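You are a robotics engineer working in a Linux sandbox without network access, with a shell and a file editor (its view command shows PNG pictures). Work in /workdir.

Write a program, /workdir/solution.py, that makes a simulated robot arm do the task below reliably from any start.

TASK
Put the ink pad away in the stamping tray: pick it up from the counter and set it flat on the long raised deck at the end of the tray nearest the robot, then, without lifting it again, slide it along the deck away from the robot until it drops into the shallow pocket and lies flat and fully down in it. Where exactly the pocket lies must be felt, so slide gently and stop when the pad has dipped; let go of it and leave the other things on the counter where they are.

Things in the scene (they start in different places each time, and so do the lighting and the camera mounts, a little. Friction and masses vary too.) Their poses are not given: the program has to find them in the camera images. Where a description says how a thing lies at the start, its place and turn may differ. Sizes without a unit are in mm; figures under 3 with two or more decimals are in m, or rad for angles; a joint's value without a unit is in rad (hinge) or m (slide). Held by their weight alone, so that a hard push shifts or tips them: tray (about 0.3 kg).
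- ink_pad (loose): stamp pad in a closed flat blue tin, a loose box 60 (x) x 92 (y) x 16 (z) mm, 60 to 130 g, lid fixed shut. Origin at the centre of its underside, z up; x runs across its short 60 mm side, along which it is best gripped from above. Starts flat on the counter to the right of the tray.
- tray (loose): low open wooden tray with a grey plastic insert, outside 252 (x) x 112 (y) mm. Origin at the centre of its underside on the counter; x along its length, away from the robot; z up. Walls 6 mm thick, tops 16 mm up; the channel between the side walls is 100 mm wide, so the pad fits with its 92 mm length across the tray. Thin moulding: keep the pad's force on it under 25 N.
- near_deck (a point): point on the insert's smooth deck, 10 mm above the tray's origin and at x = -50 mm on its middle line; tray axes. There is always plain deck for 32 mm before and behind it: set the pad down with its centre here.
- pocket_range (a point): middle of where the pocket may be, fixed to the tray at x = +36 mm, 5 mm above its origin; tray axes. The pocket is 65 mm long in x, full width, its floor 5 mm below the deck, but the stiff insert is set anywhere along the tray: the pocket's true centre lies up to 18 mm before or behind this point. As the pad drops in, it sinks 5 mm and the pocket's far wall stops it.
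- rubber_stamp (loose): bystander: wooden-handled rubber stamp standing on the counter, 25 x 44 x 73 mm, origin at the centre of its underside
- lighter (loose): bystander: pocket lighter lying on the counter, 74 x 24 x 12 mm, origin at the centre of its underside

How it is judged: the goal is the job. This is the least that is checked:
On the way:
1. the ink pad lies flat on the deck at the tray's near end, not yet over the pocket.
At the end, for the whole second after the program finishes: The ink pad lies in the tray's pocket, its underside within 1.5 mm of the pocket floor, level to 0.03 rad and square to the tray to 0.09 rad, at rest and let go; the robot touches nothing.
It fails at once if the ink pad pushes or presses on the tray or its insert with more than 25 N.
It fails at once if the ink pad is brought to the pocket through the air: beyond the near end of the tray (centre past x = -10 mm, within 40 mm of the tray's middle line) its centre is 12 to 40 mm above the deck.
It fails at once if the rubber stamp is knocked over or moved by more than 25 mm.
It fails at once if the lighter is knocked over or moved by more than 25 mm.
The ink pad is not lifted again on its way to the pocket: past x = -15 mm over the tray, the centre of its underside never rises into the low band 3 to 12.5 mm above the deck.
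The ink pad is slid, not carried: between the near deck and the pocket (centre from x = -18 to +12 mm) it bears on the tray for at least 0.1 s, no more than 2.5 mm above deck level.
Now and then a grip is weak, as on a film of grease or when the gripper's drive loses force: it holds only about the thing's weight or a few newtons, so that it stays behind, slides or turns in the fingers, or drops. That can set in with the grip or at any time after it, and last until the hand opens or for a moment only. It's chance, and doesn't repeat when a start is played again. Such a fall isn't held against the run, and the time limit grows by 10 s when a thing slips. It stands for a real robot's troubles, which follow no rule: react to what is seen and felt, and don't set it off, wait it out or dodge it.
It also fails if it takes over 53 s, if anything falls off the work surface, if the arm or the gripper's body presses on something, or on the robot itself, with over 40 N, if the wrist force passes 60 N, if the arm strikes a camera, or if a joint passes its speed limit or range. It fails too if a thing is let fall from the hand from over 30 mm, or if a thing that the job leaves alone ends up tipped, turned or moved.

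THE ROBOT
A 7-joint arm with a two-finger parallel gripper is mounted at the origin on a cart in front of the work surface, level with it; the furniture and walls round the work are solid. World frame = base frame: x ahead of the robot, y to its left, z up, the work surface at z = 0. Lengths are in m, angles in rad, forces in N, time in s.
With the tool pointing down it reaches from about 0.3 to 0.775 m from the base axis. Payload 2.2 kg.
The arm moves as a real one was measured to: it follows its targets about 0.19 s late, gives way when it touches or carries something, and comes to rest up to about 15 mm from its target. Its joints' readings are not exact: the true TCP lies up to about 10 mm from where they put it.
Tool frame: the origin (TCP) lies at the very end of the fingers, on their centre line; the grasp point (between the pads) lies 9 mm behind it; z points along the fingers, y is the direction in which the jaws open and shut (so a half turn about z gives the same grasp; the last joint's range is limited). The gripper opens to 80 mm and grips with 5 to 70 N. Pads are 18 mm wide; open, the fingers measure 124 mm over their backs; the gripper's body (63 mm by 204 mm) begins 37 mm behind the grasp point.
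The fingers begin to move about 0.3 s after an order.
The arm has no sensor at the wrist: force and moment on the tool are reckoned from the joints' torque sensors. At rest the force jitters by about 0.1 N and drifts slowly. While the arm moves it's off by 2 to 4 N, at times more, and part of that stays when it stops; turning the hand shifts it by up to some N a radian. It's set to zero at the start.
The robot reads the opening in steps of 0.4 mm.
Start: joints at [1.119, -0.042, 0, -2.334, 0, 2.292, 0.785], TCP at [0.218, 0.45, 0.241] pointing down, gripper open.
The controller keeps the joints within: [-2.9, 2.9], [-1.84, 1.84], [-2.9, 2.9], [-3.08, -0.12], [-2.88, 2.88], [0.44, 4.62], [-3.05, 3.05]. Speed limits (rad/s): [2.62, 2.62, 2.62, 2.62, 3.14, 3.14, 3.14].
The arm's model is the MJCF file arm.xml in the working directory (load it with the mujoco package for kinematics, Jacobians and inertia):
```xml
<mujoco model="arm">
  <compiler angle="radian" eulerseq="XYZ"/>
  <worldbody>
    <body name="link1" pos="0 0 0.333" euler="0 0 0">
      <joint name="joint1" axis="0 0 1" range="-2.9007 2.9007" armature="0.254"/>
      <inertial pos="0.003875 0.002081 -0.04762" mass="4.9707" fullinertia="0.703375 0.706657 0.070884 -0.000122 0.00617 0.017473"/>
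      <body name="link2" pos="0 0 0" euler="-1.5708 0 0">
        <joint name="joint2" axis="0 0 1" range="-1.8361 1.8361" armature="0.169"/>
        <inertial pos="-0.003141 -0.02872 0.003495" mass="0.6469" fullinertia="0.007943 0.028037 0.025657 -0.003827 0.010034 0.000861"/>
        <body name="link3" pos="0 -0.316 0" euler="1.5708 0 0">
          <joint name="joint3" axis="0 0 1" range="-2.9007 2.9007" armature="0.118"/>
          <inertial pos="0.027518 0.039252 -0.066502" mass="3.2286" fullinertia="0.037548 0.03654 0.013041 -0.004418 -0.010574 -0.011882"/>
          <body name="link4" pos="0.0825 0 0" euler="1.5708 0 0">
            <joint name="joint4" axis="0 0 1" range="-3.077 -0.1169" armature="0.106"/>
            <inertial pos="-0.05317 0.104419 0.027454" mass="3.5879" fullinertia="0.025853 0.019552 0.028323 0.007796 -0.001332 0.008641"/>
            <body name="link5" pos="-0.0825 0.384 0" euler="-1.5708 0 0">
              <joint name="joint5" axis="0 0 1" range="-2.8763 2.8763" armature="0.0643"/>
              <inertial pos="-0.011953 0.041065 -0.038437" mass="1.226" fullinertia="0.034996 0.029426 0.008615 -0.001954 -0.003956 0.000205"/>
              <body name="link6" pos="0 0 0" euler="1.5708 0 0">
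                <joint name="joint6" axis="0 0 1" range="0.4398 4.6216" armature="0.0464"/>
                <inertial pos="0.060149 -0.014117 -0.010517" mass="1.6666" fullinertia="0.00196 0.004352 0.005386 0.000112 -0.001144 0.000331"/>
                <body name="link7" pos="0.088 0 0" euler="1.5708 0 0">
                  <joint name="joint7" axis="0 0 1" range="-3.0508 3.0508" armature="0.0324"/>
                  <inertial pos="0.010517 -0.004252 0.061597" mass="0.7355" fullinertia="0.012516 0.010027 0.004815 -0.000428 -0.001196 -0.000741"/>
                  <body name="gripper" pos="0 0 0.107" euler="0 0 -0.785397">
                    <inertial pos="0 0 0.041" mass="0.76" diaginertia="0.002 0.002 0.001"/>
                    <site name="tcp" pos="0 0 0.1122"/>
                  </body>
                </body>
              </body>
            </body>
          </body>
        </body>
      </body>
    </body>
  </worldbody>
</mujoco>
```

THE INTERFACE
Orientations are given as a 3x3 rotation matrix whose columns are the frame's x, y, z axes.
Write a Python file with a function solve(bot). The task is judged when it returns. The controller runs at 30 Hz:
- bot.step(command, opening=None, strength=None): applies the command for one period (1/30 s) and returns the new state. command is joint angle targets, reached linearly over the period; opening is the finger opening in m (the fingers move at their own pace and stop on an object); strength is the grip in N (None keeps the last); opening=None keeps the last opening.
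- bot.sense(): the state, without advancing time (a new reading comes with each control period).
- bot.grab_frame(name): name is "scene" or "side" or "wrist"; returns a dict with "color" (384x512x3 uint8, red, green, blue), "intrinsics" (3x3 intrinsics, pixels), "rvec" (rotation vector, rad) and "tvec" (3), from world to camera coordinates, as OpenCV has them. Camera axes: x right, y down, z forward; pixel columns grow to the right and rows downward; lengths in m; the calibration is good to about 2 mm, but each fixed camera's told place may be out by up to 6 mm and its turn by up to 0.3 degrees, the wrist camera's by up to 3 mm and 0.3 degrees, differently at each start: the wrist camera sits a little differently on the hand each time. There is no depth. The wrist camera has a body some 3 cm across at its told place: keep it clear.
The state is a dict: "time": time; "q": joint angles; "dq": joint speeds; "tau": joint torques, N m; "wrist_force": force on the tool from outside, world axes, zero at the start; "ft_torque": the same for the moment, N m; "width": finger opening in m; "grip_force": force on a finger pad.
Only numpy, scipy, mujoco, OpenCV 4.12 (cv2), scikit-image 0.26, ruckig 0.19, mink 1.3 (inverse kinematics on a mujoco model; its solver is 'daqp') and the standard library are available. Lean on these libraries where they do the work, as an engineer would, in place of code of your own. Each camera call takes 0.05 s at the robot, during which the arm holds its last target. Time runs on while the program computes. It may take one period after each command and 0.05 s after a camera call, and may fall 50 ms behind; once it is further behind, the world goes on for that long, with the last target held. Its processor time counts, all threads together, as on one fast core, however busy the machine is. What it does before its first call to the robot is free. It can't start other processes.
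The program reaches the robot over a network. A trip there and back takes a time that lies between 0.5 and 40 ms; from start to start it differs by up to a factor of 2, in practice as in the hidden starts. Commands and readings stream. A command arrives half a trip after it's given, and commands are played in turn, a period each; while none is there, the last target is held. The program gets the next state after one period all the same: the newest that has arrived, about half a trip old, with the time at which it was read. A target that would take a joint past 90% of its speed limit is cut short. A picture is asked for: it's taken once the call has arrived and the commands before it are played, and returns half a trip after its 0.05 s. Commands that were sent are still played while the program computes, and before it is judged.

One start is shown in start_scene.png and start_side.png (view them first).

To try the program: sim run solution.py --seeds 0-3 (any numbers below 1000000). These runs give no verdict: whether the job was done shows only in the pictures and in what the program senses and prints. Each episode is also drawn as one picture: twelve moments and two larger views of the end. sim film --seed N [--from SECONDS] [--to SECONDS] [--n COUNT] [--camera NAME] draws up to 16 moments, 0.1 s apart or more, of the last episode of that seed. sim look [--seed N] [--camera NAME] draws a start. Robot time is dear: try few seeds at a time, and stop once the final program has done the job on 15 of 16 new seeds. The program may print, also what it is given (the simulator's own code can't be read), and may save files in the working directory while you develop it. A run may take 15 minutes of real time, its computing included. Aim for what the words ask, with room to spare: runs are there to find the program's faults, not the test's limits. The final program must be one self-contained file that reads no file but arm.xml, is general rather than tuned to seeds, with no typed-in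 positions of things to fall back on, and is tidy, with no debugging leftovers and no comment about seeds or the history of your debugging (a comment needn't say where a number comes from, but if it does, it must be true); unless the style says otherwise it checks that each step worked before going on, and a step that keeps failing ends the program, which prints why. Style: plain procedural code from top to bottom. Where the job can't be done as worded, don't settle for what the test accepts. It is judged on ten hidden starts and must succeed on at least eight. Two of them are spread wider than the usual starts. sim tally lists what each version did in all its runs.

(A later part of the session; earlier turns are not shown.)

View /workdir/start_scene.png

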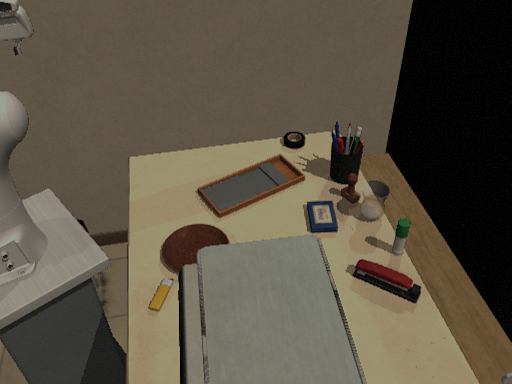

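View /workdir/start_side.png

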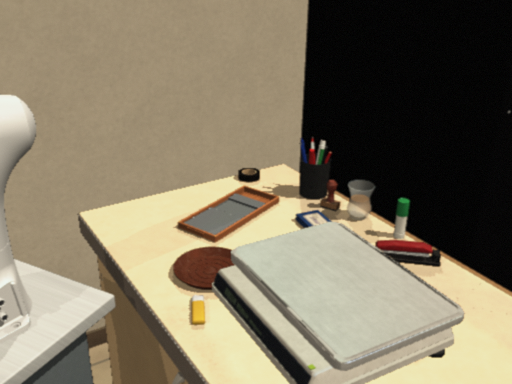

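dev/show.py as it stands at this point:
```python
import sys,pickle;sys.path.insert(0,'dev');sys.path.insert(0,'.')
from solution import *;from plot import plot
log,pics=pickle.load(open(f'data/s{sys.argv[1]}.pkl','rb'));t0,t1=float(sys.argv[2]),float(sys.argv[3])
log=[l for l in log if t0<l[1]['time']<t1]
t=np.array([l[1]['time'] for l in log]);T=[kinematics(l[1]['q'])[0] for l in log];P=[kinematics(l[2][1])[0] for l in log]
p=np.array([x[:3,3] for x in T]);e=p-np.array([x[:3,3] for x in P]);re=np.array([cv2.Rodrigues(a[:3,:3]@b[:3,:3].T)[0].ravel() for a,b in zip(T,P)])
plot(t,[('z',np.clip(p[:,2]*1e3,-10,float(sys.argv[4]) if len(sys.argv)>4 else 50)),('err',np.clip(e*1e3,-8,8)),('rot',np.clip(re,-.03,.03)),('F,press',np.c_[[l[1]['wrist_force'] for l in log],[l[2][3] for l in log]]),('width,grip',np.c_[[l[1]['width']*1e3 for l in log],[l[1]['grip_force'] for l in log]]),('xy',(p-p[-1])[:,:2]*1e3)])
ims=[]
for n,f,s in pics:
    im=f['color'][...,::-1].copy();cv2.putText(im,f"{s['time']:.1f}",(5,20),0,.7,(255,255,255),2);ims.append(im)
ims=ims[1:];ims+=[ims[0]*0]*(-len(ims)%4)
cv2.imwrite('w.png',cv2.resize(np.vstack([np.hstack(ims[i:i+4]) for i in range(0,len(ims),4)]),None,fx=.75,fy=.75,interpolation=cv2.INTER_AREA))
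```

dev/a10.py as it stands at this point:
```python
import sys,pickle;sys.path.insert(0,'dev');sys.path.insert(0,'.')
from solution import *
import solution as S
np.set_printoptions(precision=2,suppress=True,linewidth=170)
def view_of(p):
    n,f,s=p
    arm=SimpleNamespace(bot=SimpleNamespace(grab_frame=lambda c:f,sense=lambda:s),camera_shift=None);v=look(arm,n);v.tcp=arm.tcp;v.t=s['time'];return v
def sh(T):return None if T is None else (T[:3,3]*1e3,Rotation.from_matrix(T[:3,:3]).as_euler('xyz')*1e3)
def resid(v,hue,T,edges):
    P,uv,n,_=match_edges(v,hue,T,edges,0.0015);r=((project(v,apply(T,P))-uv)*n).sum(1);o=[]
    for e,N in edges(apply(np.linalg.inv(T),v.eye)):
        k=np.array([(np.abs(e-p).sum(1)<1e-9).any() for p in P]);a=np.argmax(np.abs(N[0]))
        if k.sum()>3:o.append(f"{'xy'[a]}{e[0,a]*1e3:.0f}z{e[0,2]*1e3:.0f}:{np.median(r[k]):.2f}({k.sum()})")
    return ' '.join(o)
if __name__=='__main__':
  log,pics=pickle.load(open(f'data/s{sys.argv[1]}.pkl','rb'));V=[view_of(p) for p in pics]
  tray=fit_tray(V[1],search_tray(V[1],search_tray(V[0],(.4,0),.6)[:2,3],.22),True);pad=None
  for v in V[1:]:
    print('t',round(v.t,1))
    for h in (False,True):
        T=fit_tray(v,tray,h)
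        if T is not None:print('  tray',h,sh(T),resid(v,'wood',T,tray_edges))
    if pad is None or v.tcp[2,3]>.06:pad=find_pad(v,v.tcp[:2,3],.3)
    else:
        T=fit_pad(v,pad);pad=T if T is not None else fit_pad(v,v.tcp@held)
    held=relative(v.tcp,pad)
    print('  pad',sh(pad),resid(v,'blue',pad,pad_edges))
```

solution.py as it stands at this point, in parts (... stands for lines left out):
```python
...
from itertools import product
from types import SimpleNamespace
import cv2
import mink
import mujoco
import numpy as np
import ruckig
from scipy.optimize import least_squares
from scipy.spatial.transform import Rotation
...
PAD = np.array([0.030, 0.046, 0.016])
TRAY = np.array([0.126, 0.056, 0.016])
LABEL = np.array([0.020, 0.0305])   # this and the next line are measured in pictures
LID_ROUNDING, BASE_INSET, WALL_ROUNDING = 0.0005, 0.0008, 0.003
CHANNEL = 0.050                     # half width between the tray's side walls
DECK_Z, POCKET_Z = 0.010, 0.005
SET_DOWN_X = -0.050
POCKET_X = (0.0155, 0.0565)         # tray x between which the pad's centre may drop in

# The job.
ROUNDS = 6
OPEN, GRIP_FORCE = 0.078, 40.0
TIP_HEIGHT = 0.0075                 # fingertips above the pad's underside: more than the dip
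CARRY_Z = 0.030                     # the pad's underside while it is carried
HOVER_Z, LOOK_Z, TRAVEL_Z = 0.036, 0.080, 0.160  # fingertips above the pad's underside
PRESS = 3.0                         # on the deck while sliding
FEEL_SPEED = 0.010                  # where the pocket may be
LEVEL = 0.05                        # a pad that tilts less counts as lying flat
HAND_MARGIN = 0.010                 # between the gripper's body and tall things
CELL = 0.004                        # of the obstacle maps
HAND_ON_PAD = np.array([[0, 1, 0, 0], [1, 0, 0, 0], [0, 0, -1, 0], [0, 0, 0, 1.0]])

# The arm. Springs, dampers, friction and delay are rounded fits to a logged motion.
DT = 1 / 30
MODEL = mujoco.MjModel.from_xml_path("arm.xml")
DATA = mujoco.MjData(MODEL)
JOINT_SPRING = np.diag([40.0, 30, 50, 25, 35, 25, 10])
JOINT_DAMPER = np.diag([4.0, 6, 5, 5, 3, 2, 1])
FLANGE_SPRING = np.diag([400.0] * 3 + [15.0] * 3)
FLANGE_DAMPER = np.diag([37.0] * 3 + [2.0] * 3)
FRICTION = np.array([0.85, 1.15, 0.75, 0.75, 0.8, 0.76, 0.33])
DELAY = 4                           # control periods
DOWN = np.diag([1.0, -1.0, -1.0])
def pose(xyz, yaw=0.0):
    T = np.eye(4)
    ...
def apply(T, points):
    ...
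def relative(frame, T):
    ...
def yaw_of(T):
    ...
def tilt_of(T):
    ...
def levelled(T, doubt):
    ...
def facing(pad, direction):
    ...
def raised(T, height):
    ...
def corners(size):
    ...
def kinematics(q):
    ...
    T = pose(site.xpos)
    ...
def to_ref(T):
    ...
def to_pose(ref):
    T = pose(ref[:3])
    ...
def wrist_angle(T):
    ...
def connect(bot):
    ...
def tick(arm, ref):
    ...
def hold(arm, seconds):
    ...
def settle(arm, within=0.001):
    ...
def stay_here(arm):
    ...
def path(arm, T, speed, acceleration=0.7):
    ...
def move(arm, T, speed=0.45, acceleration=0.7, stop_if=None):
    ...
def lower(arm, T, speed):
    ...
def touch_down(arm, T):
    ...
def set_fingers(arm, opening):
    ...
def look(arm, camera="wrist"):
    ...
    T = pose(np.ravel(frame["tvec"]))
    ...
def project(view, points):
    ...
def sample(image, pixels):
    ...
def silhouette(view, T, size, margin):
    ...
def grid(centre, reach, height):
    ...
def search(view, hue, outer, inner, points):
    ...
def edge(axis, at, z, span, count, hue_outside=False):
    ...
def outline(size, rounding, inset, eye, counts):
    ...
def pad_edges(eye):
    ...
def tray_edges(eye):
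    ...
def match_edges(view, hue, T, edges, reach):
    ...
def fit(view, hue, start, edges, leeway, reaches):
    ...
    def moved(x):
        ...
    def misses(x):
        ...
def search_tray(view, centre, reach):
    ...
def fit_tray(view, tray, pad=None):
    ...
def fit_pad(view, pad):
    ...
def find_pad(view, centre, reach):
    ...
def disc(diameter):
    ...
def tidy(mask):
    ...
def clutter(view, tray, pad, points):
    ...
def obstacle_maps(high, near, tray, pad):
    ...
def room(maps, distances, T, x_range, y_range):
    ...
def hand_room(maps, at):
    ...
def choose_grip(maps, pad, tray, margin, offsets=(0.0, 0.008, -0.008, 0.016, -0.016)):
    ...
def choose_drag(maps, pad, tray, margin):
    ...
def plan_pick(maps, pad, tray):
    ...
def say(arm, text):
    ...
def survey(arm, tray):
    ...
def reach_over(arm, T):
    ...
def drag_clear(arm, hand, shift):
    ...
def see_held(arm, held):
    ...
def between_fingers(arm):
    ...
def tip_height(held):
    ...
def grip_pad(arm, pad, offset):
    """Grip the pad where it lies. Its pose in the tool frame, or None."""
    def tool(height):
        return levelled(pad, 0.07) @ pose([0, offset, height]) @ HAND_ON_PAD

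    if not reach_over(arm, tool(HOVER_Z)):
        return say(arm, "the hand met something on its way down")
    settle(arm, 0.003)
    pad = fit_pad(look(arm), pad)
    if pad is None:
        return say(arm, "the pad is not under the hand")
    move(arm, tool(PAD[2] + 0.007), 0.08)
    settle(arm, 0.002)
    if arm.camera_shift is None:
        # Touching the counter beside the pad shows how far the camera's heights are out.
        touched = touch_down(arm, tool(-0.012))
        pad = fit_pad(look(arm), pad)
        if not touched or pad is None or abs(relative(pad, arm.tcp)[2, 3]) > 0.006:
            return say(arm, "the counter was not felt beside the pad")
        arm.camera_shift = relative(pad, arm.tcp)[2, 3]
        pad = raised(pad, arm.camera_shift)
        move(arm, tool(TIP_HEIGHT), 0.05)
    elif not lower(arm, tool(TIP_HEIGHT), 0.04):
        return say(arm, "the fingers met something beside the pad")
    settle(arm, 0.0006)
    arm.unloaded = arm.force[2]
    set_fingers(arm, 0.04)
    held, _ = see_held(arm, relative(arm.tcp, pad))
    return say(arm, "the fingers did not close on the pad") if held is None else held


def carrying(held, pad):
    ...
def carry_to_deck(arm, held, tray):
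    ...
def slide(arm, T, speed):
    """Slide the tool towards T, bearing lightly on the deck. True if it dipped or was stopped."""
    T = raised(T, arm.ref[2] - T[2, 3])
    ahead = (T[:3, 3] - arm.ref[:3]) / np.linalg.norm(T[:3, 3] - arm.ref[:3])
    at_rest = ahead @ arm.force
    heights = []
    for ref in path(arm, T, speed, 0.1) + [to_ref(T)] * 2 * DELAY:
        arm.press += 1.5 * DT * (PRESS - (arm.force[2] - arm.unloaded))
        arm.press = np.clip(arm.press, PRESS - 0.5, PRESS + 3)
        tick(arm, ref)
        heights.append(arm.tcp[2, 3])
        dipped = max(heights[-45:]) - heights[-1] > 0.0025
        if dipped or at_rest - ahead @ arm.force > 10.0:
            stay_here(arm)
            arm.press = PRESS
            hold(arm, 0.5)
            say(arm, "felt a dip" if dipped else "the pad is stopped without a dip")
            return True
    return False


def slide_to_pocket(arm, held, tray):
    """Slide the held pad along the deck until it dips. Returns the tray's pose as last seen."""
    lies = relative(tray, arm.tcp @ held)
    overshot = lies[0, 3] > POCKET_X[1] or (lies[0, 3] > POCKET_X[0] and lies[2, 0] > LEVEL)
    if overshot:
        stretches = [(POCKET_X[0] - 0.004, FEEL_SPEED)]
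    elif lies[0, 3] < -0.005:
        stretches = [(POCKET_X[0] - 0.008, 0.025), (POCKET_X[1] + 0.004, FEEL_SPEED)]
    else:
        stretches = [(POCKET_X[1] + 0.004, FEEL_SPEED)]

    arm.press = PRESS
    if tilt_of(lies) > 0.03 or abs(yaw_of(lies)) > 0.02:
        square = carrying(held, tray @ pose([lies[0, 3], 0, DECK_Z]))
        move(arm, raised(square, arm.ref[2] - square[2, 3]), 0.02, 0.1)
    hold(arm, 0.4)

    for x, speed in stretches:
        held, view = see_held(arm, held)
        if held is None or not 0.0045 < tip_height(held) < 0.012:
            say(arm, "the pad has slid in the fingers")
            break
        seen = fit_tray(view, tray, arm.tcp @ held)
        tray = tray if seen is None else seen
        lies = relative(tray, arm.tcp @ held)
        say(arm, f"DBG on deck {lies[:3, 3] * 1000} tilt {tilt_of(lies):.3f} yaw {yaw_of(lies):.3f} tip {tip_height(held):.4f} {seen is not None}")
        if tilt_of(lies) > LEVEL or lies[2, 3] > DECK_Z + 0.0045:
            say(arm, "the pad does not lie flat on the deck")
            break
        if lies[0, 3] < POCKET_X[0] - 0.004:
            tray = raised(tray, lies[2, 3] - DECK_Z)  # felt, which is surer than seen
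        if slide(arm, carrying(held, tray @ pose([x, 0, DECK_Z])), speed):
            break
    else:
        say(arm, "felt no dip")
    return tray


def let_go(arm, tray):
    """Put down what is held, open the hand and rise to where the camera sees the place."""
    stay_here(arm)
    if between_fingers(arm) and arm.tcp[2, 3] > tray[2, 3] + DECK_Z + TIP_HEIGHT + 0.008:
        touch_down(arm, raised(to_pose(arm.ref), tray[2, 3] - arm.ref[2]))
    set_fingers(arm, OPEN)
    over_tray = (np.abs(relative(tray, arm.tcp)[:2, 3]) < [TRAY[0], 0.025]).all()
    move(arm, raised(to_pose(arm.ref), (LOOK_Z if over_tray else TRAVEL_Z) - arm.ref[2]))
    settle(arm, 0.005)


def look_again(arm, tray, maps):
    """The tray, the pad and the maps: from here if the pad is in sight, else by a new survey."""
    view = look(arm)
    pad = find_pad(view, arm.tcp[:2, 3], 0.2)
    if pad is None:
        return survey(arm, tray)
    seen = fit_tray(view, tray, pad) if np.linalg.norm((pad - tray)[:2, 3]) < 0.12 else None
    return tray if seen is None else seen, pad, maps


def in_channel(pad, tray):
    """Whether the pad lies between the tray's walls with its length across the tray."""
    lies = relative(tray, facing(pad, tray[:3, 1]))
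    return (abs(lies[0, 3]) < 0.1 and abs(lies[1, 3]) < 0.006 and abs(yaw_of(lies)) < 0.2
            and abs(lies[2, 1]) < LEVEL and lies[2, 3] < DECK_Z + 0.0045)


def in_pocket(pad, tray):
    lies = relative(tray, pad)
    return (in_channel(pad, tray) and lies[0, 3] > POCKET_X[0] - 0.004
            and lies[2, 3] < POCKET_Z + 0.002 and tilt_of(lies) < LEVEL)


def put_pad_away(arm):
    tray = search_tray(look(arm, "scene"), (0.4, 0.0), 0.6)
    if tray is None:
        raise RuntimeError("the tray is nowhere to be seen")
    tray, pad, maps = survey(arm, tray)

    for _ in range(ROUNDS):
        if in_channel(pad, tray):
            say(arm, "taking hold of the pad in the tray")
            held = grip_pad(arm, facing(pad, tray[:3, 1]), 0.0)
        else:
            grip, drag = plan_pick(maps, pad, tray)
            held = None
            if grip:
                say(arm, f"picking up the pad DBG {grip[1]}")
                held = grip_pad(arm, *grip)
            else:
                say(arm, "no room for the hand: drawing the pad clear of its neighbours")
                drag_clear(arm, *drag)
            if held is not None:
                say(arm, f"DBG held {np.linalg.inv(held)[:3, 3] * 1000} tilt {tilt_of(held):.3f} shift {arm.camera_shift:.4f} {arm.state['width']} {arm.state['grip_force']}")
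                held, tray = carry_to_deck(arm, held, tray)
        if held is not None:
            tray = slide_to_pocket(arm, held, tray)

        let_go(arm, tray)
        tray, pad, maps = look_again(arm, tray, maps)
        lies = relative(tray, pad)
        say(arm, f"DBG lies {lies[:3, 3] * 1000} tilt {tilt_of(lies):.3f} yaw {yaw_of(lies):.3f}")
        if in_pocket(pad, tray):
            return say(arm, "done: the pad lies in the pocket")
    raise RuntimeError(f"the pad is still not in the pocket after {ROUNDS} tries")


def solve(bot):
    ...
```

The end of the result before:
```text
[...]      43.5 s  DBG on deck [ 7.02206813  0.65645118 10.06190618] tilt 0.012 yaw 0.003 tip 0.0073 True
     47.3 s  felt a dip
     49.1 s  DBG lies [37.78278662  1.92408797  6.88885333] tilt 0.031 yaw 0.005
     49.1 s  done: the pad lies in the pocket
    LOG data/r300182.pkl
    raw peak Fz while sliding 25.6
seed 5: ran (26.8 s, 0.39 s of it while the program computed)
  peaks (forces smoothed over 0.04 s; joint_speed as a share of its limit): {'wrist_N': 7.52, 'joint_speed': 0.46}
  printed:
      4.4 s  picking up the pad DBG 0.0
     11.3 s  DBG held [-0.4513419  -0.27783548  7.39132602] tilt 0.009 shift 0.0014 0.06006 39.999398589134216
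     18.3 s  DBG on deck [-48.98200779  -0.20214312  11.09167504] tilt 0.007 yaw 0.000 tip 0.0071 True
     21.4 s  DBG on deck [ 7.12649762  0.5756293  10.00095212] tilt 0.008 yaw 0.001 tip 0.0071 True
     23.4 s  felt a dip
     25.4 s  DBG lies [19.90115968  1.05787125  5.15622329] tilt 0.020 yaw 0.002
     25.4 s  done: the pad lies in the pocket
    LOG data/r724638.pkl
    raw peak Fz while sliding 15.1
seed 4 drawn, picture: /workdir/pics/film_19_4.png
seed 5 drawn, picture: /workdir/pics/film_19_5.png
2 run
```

```bash
cd /workdir; python dev/show.py 4 25 50 30
```

View /workdir/m.png

View /workdir/w.png

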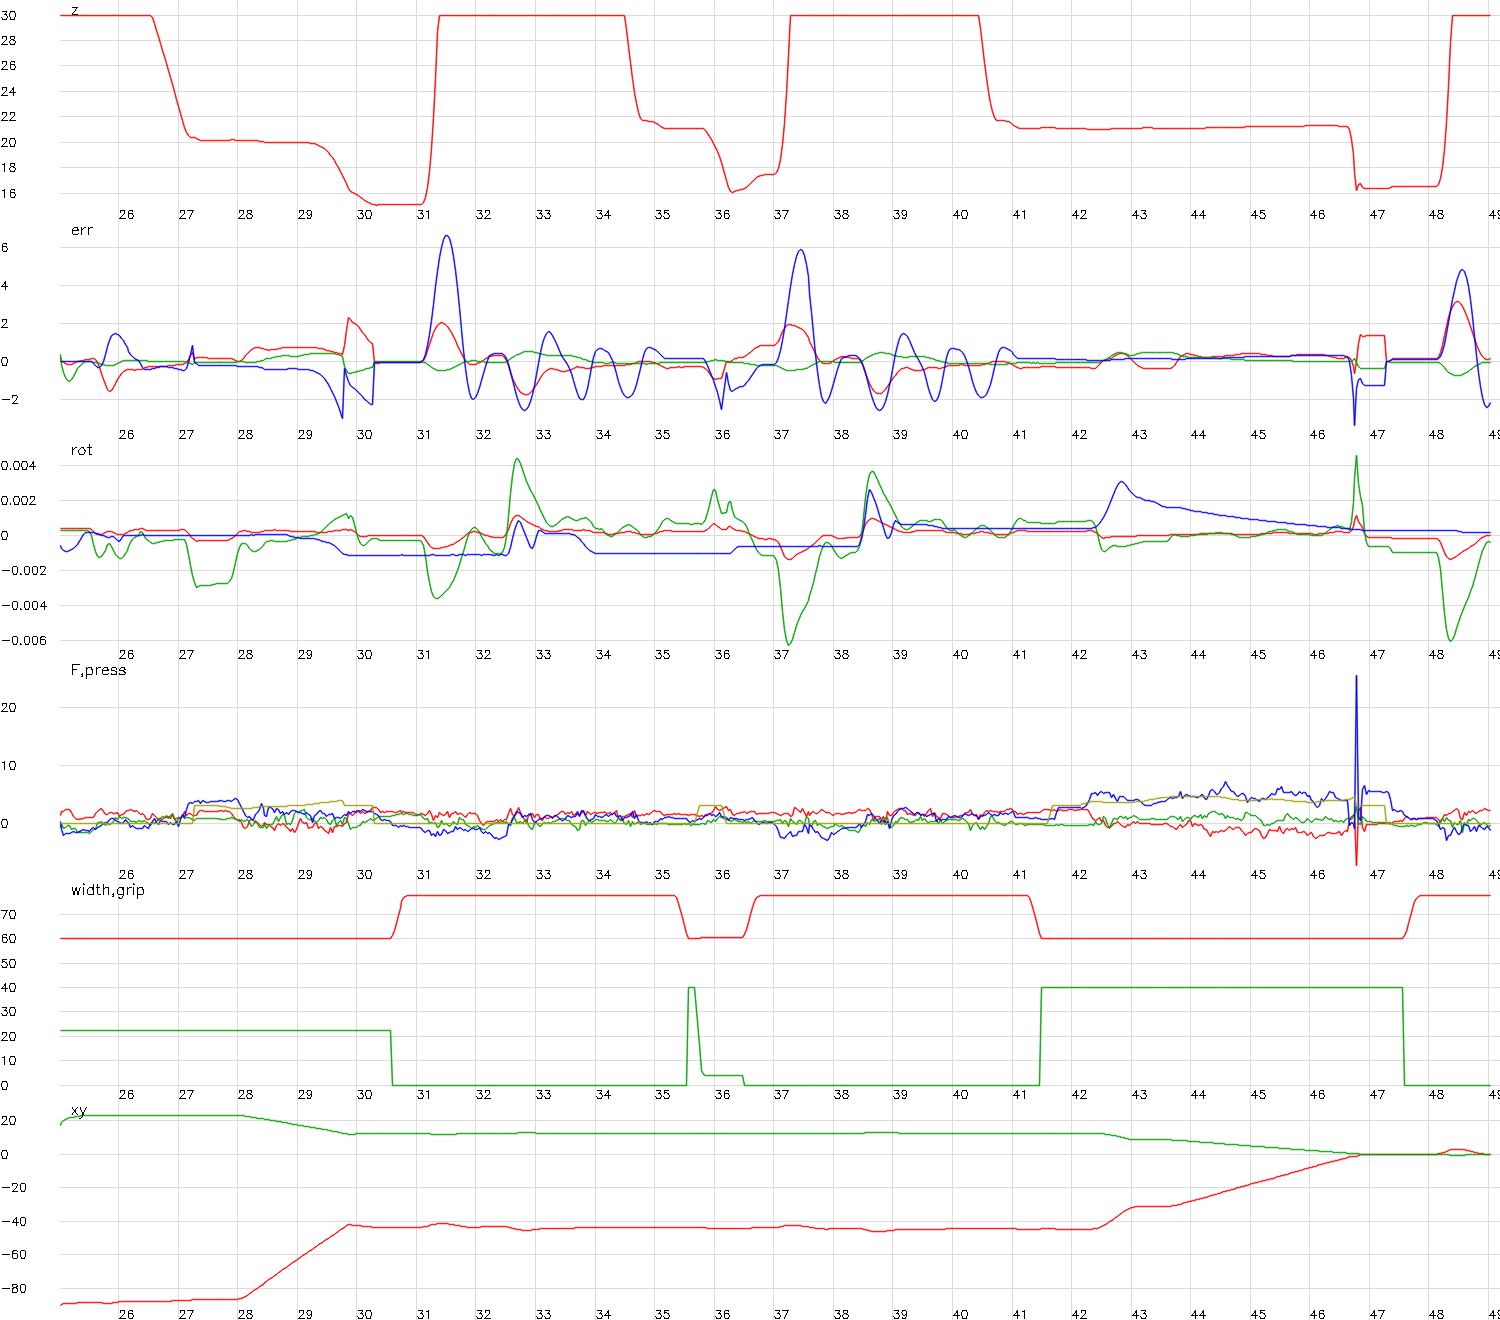

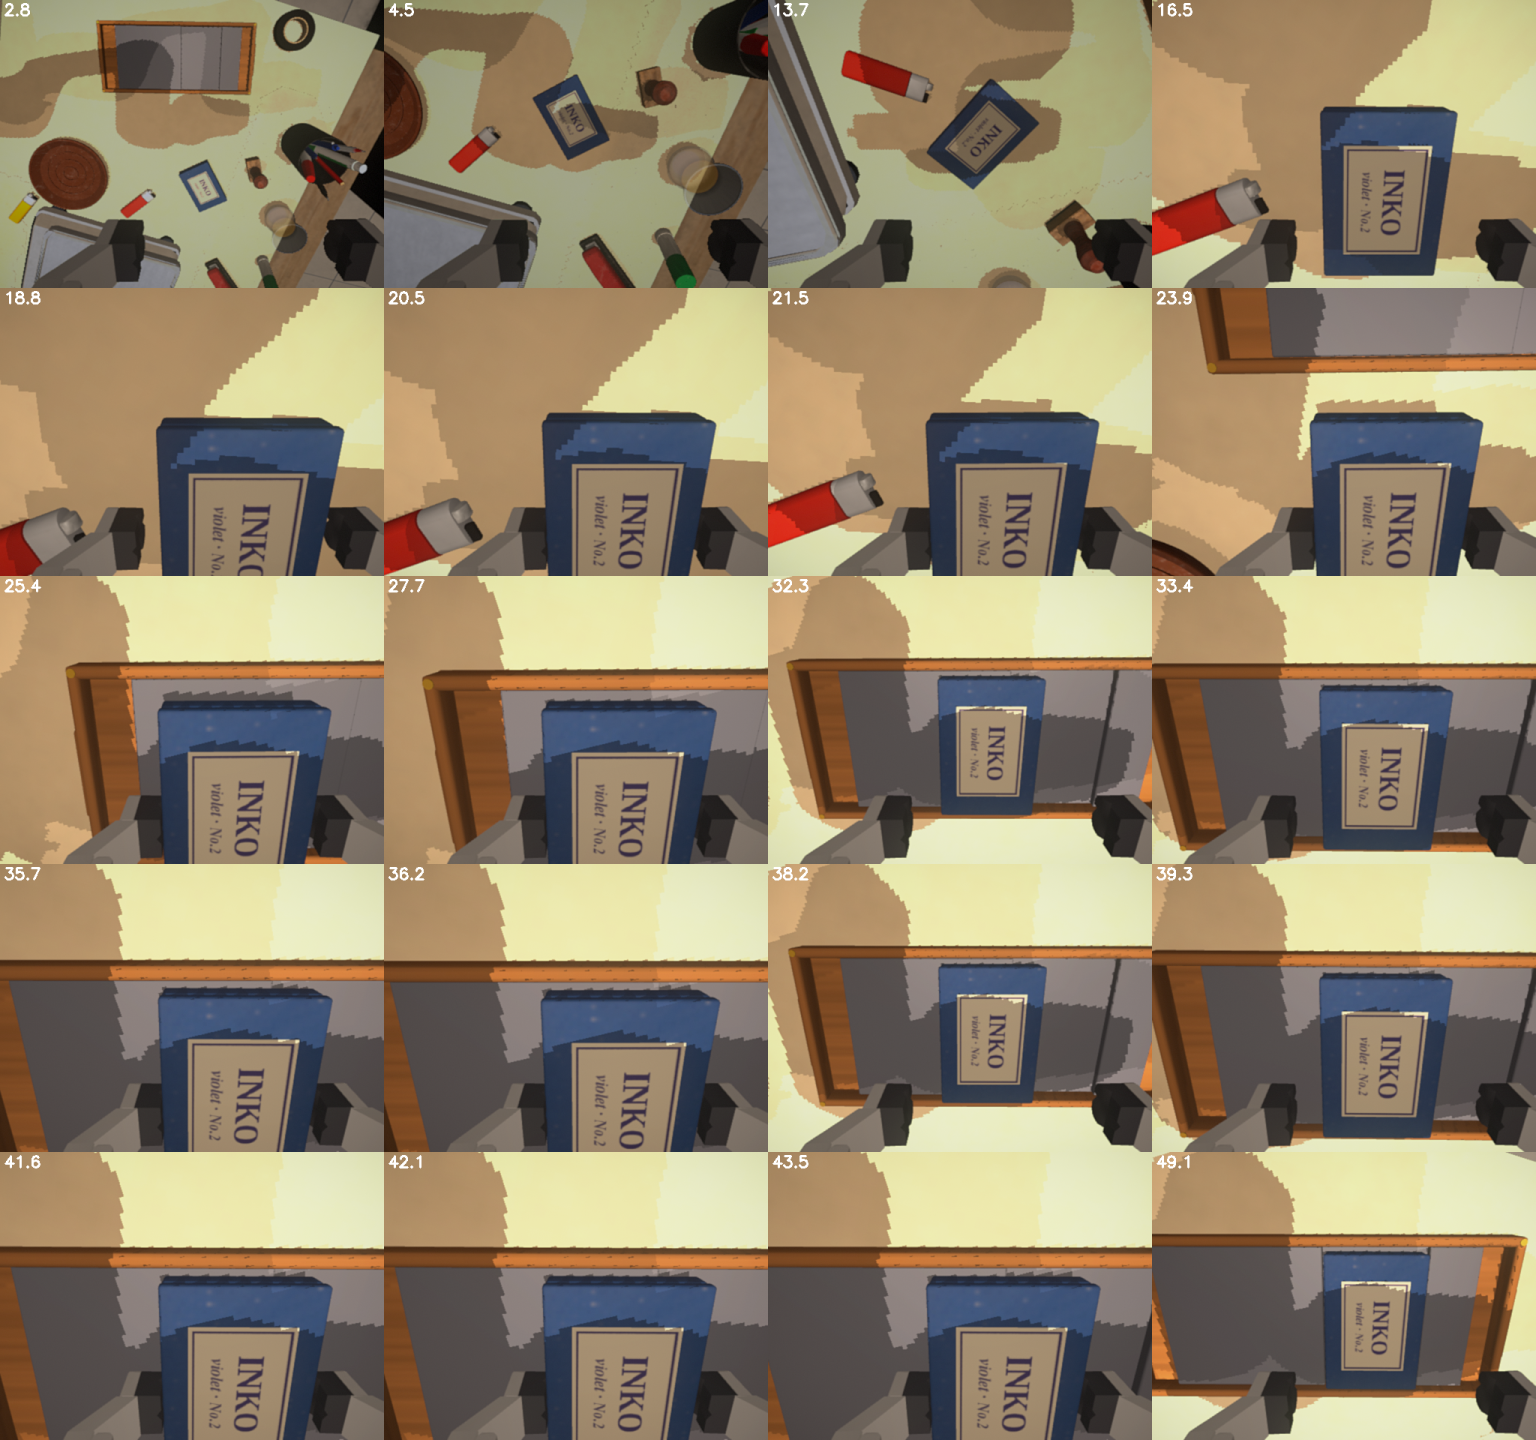

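```bash
cd /workdir; cat > dev/dip.py <<'E'
import sys;sys.path.insert(0,'dev')
from a10 import *
for sd in sys.argv[1:]:
  log,pics=pickle.load(open(f'data/s{sd}.pkl','rb'))
  z=np.array([kinematics(l[1]['q'])[0][2,3] for l in log])*1e3;F=np.array([l[1]['wrist_force'][2] for l in log]);P=np.array([l[2][3] for l in log])
  k=np.where(P>0)[0][-1];i=k-30+np.argmin(np.diff(z[k-30:k]));j=i-12+np.argmax(z[i-12:i+1]<z[i-12]-.2)
  print(sd,'ff %.1f Fbefore %.1f'%(P[j-1],F[j-15:j-1].mean()),'F',F[j:j+7].round(1),'dz',np.diff(z[j-1:j+8]).round(1),'total %.1f'%(z[j-3]-z[k]),'peak %.0f'%F[j:k].max())
  v=view_of(pics[-1]);pad=find_pad(v,v.tcp[:2,3],.2);pad=facing(pad,v.tcp[:3,0])
  if len(sys.argv)<12:print('      ',sh(pad),resid(v,'blue',pad,pad_edges))
E
python dev/dip.py 0 1 2 3 4 5 6 12
```

```text
0 ff 4.5 Fbefore 3.2 F [-0.5 -1.3 -1.  -0.   4.   3.3  2.4] dz [-0.4 -0.9 -1.2 -1.3 -1.2  0.   0.3 -0. ] total 5.1 peak 5
       (array([ 615.04, -232.31,   10.33]), array([   1.5 ,  -14.  , -287.08])) x-30z16:-0.09(40) x30z16:-0.06(40) y-46z16:0.65(16) y45z0:0.16(16) y-30z16:0.14(24) y30z16:0.01(24)
1 ff 2.9 Fbefore 3.3 F [ 0.1 -0.9 -0.3  1.5  0.4  0.9 15. ] dz [-0.2 -0.5 -0.8 -0.9 -0.9 -1.  -0.8  0.3] total 5.0 peak 15
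       (array([ 584.54, -193.56,   10.15]), array([  9.92,  -9.81, 230.83])) x-30z16:-0.22(40) x30z16:-0.06(40) y-46z16:0.36(16) y45z0:0.44(16) y-30z16:0.15(24) y30z16:-0.02(24)
2 ff 3.6 Fbefore 2.1 F [ 0.2 -0.  -0.  -0.5 -1.   0.  19.2] dz [-0.2 -0.6 -0.8 -0.9 -0.9 -0.9 -0.8  0.2] total 5.0 peak 19
       (array([518.85, -96.38,   8.02]), array([   9.4 ,  -31.1 , -244.66])) x-30z16:-0.10(40) x30z16:-0.11(40) y-46z16:0.57(16) y45z0:0.41(16) y-30z16:0.17(24) y30z16:0.13(24)
3 ff 4.0 Fbefore 3.1 F [-1.3 -0.9 -1.5 -1.5  0.3 14.1  0.8] dz [-0.4 -0.8 -1.  -1.2 -1.2 -0.6  0.3  0. ] total 5.0 peak 14
       (array([ 564.69, -165.  ,    9.86]), array([ -5.83, -14.61,  24.1 ])) x-30z16:-0.07(40) x30z16:-0.06(40) y-46z16:-0.27(16) y45z0:-0.51(16) y-30z16:-0.25(24) y30z16:-0.06(24)
4 ff 4.0 Fbefore 4.3 F [-0.4  0.  -0.  -0.9 25.6  1.1  0.4] dz [-0.2 -0.8 -1.2 -1.4 -1.4  0.5  0.  -0.3] total 4.9 peak 26
       (array([ 594.12, -139.23,    8.17]), array([  19.6 ,  -22.77, -245.16])) x-30z16:-0.15(40) x30z16:-0.15(40) y-46z16:0.00(16) y45z0:1.25(16) y-30z16:-0.19(24) y30z16:-0.02(24)
5 ff 3.2 Fbefore 4.3 F [-0.4 -0.9 -0.3  0.   0.9 15.1  1. ] dz [-0.2 -0.6 -0.8 -1.  -1.1 -0.8  0.3 -0. ] total 4.4 peak 15
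       (array([ 573.38, -151.43,    7.06]), array([  -0.09,  -19.76, -140.67])) x-30z16:-0.09(40) x30z16:-0.11(40) y-46z16:0.20(16) y45z0:0.36(16) y-30z16:-0.07(24) y30z16:0.06(24)
6 ff 3.4 Fbefore 4.6 F [ 0.9  0.4  0.2  0.   0.5 11.5  1.6] dz [-0.3 -0.6 -0.8 -0.9 -0.9 -0.5  0.3 -0. ] total 4.1 peak 11
       (array([ 534.88, -144.41,   10.77]), array([  5.16, -11.4 , -90.33])) x-30z16:-0.09(40) x30z16:-0.07(40) y-46z16:0.53(16) y45z0:0.20(16) y-30z16:-0.10(24) y30z16:-0.16(24)
12 ff 5.4 Fbefore 4.8 F [-0.5 -0.2 -0.   0.1 26.   1.5  2.2] dz [-0.3 -0.8 -1.2 -1.4 -1.4  0.4 -0.1 -0.2] total 4.9 peak 26
       (array([550.88, -86.6 ,  10.15]), array([   5.07,  -17.3 , -199.71])) x-30z16:-0.12(40) x30z16:-0.11(40) y-46z16:0.46(16) y45z0:0.45(16) y-30z16:0.06(24) y30z16:0.12(24)
```

```bash
cd /workdir; python - <<'E'
s=open('solution.py').read()
def rep(a,b):
    global s
    assert s.count(a)==1,(s.count(a),a);s=s.replace(a,b)
def between(a,b,new):
    global s
    i=s.index(a);j=s.index(b,i);s=s[:i]+new+s[j:]
between("PRESS = 3.0","FEEL_SPEED","PRESS = 2.0                         # on the deck: light, so that the pad lands softly\n")
rep("PRESS - 0.5, PRESS + 3","PRESS - 0.3, PRESS + 3");rep("arm.press += 1.5 * DT *","arm.press += DT *")
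rep("FEEL_SPEED = 0.010","FEEL_SPEED = 0.009")
rep("    arm.unloaded = arm.force[2]\n","    arm.unloaded = arm.force[2] - PAD_WEIGHT\n")
rep("LABEL = ","PAD_WEIGHT = 1.0\nLABEL = ")
rep("HOVER_Z, LOOK_Z, TRAVEL_Z = 0.036, 0.080, 0.160  # fingertips above the pad's underside","HOVER_Z = 0.036                     # fingertips above the pad's underside for a close look\nTRAVEL_Z = 0.160                    # fingertips this high, the hand clears everything")
between("def let_go","def in_channel",'''def let_go(arm, tray):
    """Put down what is held and open the hand."""
    stay_here(arm)
    if between_fingers(arm) and arm.tcp[2, 3] > tray[2, 3] + DECK_Z + TIP_HEIGHT + 0.008:
        touch_down(arm, raised(to_pose(arm.ref), tray[2, 3] - arm.ref[2]))
    set_fingers(arm, OPEN)


def look_again(arm, tray, maps):
    """Rise until the pad is seen, if need be to a new survey: the tray, the pad and the maps."""
    over_tray = (np.abs(relative(tray, arm.tcp)[:2, 3]) < [TRAY[0], 0.025]).all()
    for height in [tray[2, 3] + DECK_Z + HOVER_Z, TRAVEL_Z] if over_tray else [TRAVEL_Z]:
        move(arm, raised(to_pose(arm.ref), height - arm.ref[2]))
        settle(arm, 0.005)
        view = look(arm)
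        pad = find_pad(view, arm.tcp[:2, 3], 0.2)
        if pad is not None:
            seen = fit_tray(view, tray, pad) if np.linalg.norm((pad - tray)[:2, 3]) < 0.12 else None
            return tray if seen is None else seen, pad, maps
    return survey(arm, tray)


''')
between("def in_pocket","def put_pad_away",'''def in_pocket(pad, tray):
    """Whether the pad's leading and trailing edges both lie nearer the floor than the deck."""
    edges = apply(relative(tray, pad), np.array([[-PAD[0], 0, 0], [PAD[0], 0, 0]]))
    return (in_channel(pad, tray) and edges[:, 0].mean() > POCKET_X[0] - 0.004
            and edges[:, 2].max() < (POCKET_Z + DECK_Z) / 2 + 0.0004)


''')
open('solution.py','w').write(s)
E
cat > dev/inj.py <<'E'

# test harness: open the fingers a little at a chosen place, to imitate a lost grip
_T=[None];_ft=fit_tray
def fit_tray(*a,**k):
    r=_ft(*a,**k)
    if r is not None:_T[0]=r
    return r
_st=_Rec.step;_I={'t':None,'done':False}
def _step(s,c,opening=None,strength=None):
    if _R and _T[0] is not None and not _I['done']:
        arm=_R[0];x,y,z=(np.linalg.inv(_T[0])@np.r_[arm.ref[:3],1])[:3]*1e3;now=arm.state['time']
        if _I['t'] is None and opening==0.04 and arm.state['grip_force']>10 and eval(COND):_I['t']=now;print('INJECT at',round(now,1),x,y,z)
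        if _I['t'] is not None:
            if opening!=0.04 or now>_I['t']+DUR:_I['done']=True
            else:opening=0.063
    return _st(s,c,opening,strength)
_Rec.step=_step
E
cat > dev/inj.sh <<'E'
#!/bin/bash
cd /workdir; (cat solution.py dev/rec.py; echo "COND='$2';DUR=$3"; cat dev/inj.py) > dev/injected.py; sim run dev/injected.py --seeds $1 | tee data/last.txt
mv $(grep -o 'data/r[0-9]*.pkl' data/last.txt) data/s$1.pkl
E
chmod +x dev/inj.sh; dev/inj.sh 7 "abs(x+50)<15 and -103<y<-60 and z>30 and arm.state[\"dq\"][0]>0.02 and abs(arm.state[\"dq\"][6])<0.1" 0.3; dev/inj.sh 8 "x>22 and abs(y)<10 and z<25" 9
```

```text
seed 7: ran (37.46 s, 0.33 s of it while the program computed)
  peaks (forces smoothed over 0.04 s; joint_speed as a share of its limit): {'wrist_N': 7.07, 'joint_speed': 0.47}
  printed:
      4.7 s  picking up the pad DBG 0.016
     11.7 s  DBG held [ 1.20744404 15.90834212  7.378501  ] tilt 0.014 shift -0.0006 0.06006 39.996133893728256
    INJECT at 13.6 -57.873990755020756 -93.8161224924958 37.34524447085944
     14.4 s  the pad slipped out of the fingers
     16.6 s  DBG lies [ -53.78438488 -109.05811377   -0.84883723] tilt 0.023 yaw 0.685
     16.6 s  picking up the pad DBG 0.0
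     21.6 s  DBG held [ 1.18766998 -0.20142161  7.46136587] tilt 0.015 shift -0.0006 0.06006 39.998271614313126
     28.3 s  DBG on deck [-49.6944137   -0.42202439   9.6367913 ] tilt 0.009 yaw -0.001 tip 0.0104 True
     31.4 s  DBG on deck [7.05639328 1.04534736 9.91289559] tilt 0.011 yaw 0.001 tip 0.0104 True
     34.5 s  felt a dip
     36.1 s  DBG lies [29.00750029  1.92253822  5.53209556] tilt 0.016 yaw 0.005
     36.1 s  done: the pad lies in the pocket
    LOG data/r838782.pkl
    raw peak Fz while sliding 3.7
seed 7 drawn, picture: /workdir/pics/film_20_7.png
1 run
seed 8: ran (41.7 s, 0.33 s of it while the program computed)
  peaks (forces smoothed over 0.04 s; joint_speed as a share of its limit): {'wrist_N': 5.14, 'joint_speed': 0.51}
  printed:
      4.4 s  picking up the pad DBG 0.008
     13.7 s  DBG held [1.23229749 8.11834942 6.95854903] tilt 0.017 shift -0.0007 0.06006 39.99393492937088
     23.0 s  DBG on deck [-49.16954883  -1.08349285   9.02791409] tilt 0.001 yaw -0.001 tip 0.0067 True
     26.1 s  DBG on deck [ 7.16140579  1.35398761 10.74448571] tilt 0.008 yaw 0.002 tip 0.0067 True
    INJECT at 27.7 22.076036824168476 9.054373257337392 16.93040626076144
     28.8 s  felt a dip
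     30.4 s  DBG lies [23.77160276  1.04227031  8.66215459] tilt 0.112 yaw 0.003
     30.4 s  taking hold of the pad in the tray
     35.0 s  DBG on deck [23.24534541 -0.55280767  9.16906106] tilt 0.022 yaw -0.001 tip 0.0069 True
     38.7 s  felt a dip
     40.3 s  DBG lies [48.61679971  1.09314196  5.06139362] tilt 0.020 yaw 0.007
     40.3 s  done: the pad lies in the pocket
    LOG data/r498470.pkl
    raw peak Fz while sliding 10.9
seed 8 drawn, picture: /workdir/pics/film_21_8.png
1 run
```

```bash
cd /workdir; python dev/dip.py 7 8; python dev/show.py 8 4 41 45; dev/inj.sh 10 "abs(x+50)<15 and -101<y<-60 and z>30 and abs(np.sin(arm.ref[3]-yaw_of(_T[0])-np.pi/2))<.02 and abs(x+50)<3" 0.3;  dev/inj.sh 11 "-65<y<-20 and z>30 and abs(x+50)<5" 0.3
```

View /workdir/m.png

```text
7 ff 2.1 Fbefore 1.6 F [-0.   0.2 -0.1 -0.1 -0.7  0.2  1.3] dz [-0.3 -0.5 -0.6 -0.6 -0.6 -0.6 -0.6 -0.2] total 4.1 peak 3
       (array([ 568.41, -210.09,    9.69]), array([  -1.14,  -15.43, -166.17])) x-30z16:-0.20(40) x30z16:-0.11(40) y-46z16:0.47(16) y45z0:0.47(16) y-30z16:0.10(24) y30z16:0.06(24)
8 ff 1.7 Fbefore 1.5 F [-1.4 -0.3 -0.7 -0.  -1.  10.9  0.4] dz [-0.2 -0.5 -0.7 -0.8 -0.8 -0.8  0.2  0.1] total 3.9 peak 11
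       (array([ 599.91, -200.08,   10.35]), array([  5.35, -19.22, 140.57])) x-30z16:-0.34(40) x30z16:-0.10(40) y-46z16:0.66(16) y45z0:1.01(16) y-30z16:0.08(24) y30z16:0.09(24)
seed 10: ran (49.43 s, 0.46 s of it while the program computed)
  peaks (forces smoothed over 0.04 s; joint_speed as a share of its limit): {'wrist_N': 4.52, 'joint_speed': 0.54}
  printed:
      4.6 s  picking up the pad DBG 0.0
     11.9 s  DBG held [2.04512935 0.2042714  7.14295373] tilt 0.015 shift 0.0020 0.06006 39.989841878414154
    INJECT at 16.2 -48.25394485694234 -97.76187797984012 37.299632481956166
     17.0 s  the pad slipped out of the fingers
     18.6 s  DBG lies [-48.88807194 -63.83337615  55.68768118] tilt 1.381 yaw 0.019
     18.6 s  picking up the pad DBG 0.0
     21.2 s  the pad is not under the hand
     27.4 s  DBG lies [-49.37232327 -82.39436524   3.53193338] tilt 0.000 yaw -0.005
     27.4 s  picking up the pad DBG 0.0
     32.6 s  DBG held [2.10585534 0.75818067 8.37602223] tilt 0.004 shift 0.0020 0.06006 39.99705769121647
     39.5 s  DBG on deck [-49.29697175  -0.34740821   9.43427584] tilt 0.007 yaw -0.000 tip 0.0081 True
     42.6 s  DBG on deck [ 7.05277017  1.31722747 10.36640407] tilt 0.008 yaw 0.001 tip 0.0081 True
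     46.4 s  felt a dip
     48.0 s  DBG lies [34.08671216  1.24828373  5.31935414] tilt 0.015 yaw 0.003
     48.0 s  done: the pad lies in the pocket
    LOG data/r776155.pkl
    raw peak Fz while sliding 9.4
seed 10 drawn, picture: /workdir/pics/film_22_10.png
1 run
seed 11: ran (54.09 s, 0.37 s of it while the program computed)
  peaks (forces smoothed over 0.04 s; joint_speed as a share of its limit): {'wrist_N': 9.27, 'joint_speed': 0.49}
  printed:
      4.5 s  no room for the hand: drawing the pad clear of its neighbours
     13.2 s  DBG lies [ 6.41023750e+01 -1.45036850e+02  8.98182215e-02] tilt 0.011 yaw -0.120
     13.2 s  picking up the pad DBG 0.0
     19.9 s  DBG held [-0.40695064  0.1307403   7.43005317] tilt 0.021 shift 0.0009 0.06006 39.99690055847168
    INJECT at 23.5 -49.75397185326441 -64.96454360797502 37.55241340751182
     24.4 s  the pad has slipped or turned in the fingers
     26.0 s  DBG lies [-48.70906885  -6.94358331  12.89598059] tilt 0.095 yaw -0.015
     26.0 s  picking up the pad DBG 0.0
     29.4 s  DBG held [-0.56348212 -0.00952353  8.09326135] tilt 0.024 shift 0.0009 0.06006 39.98448461294174
     34.3 s  the pad has slid in the fingers
     37.4 s  DBG lies [-46.93643467 -16.74216803  13.50848887] tilt 0.080 yaw -0.001
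     37.4 s  picking up the pad DBG 0.0
     41.2 s  DBG held [-0.34321736 -0.23074458  7.62952294] tilt 0.002 shift 0.0009 0.06006 40.00556856393814
     45.6 s  DBG on deck [-48.86707751  -0.15485603  10.43131274] tilt 0.002 yaw 0.001 tip 0.0076 True
     48.7 s  DBG on deck [7.01113188 0.68269569 9.6455638 ] tilt 0.004 yaw 0.003 tip 0.0075 True
     51.1 s  felt a dip
     52.7 s  DBG lies [24.01717704  1.08545274  5.32561971] tilt 0.021 yaw -0.002
     52.7 s  done: the pad lies in the pocket
    LOG data/r117381.pkl
    raw peak Fz while sliding 6.8
seed 11 drawn, picture: /workdir/pics/film_23_11.png
1 run
```

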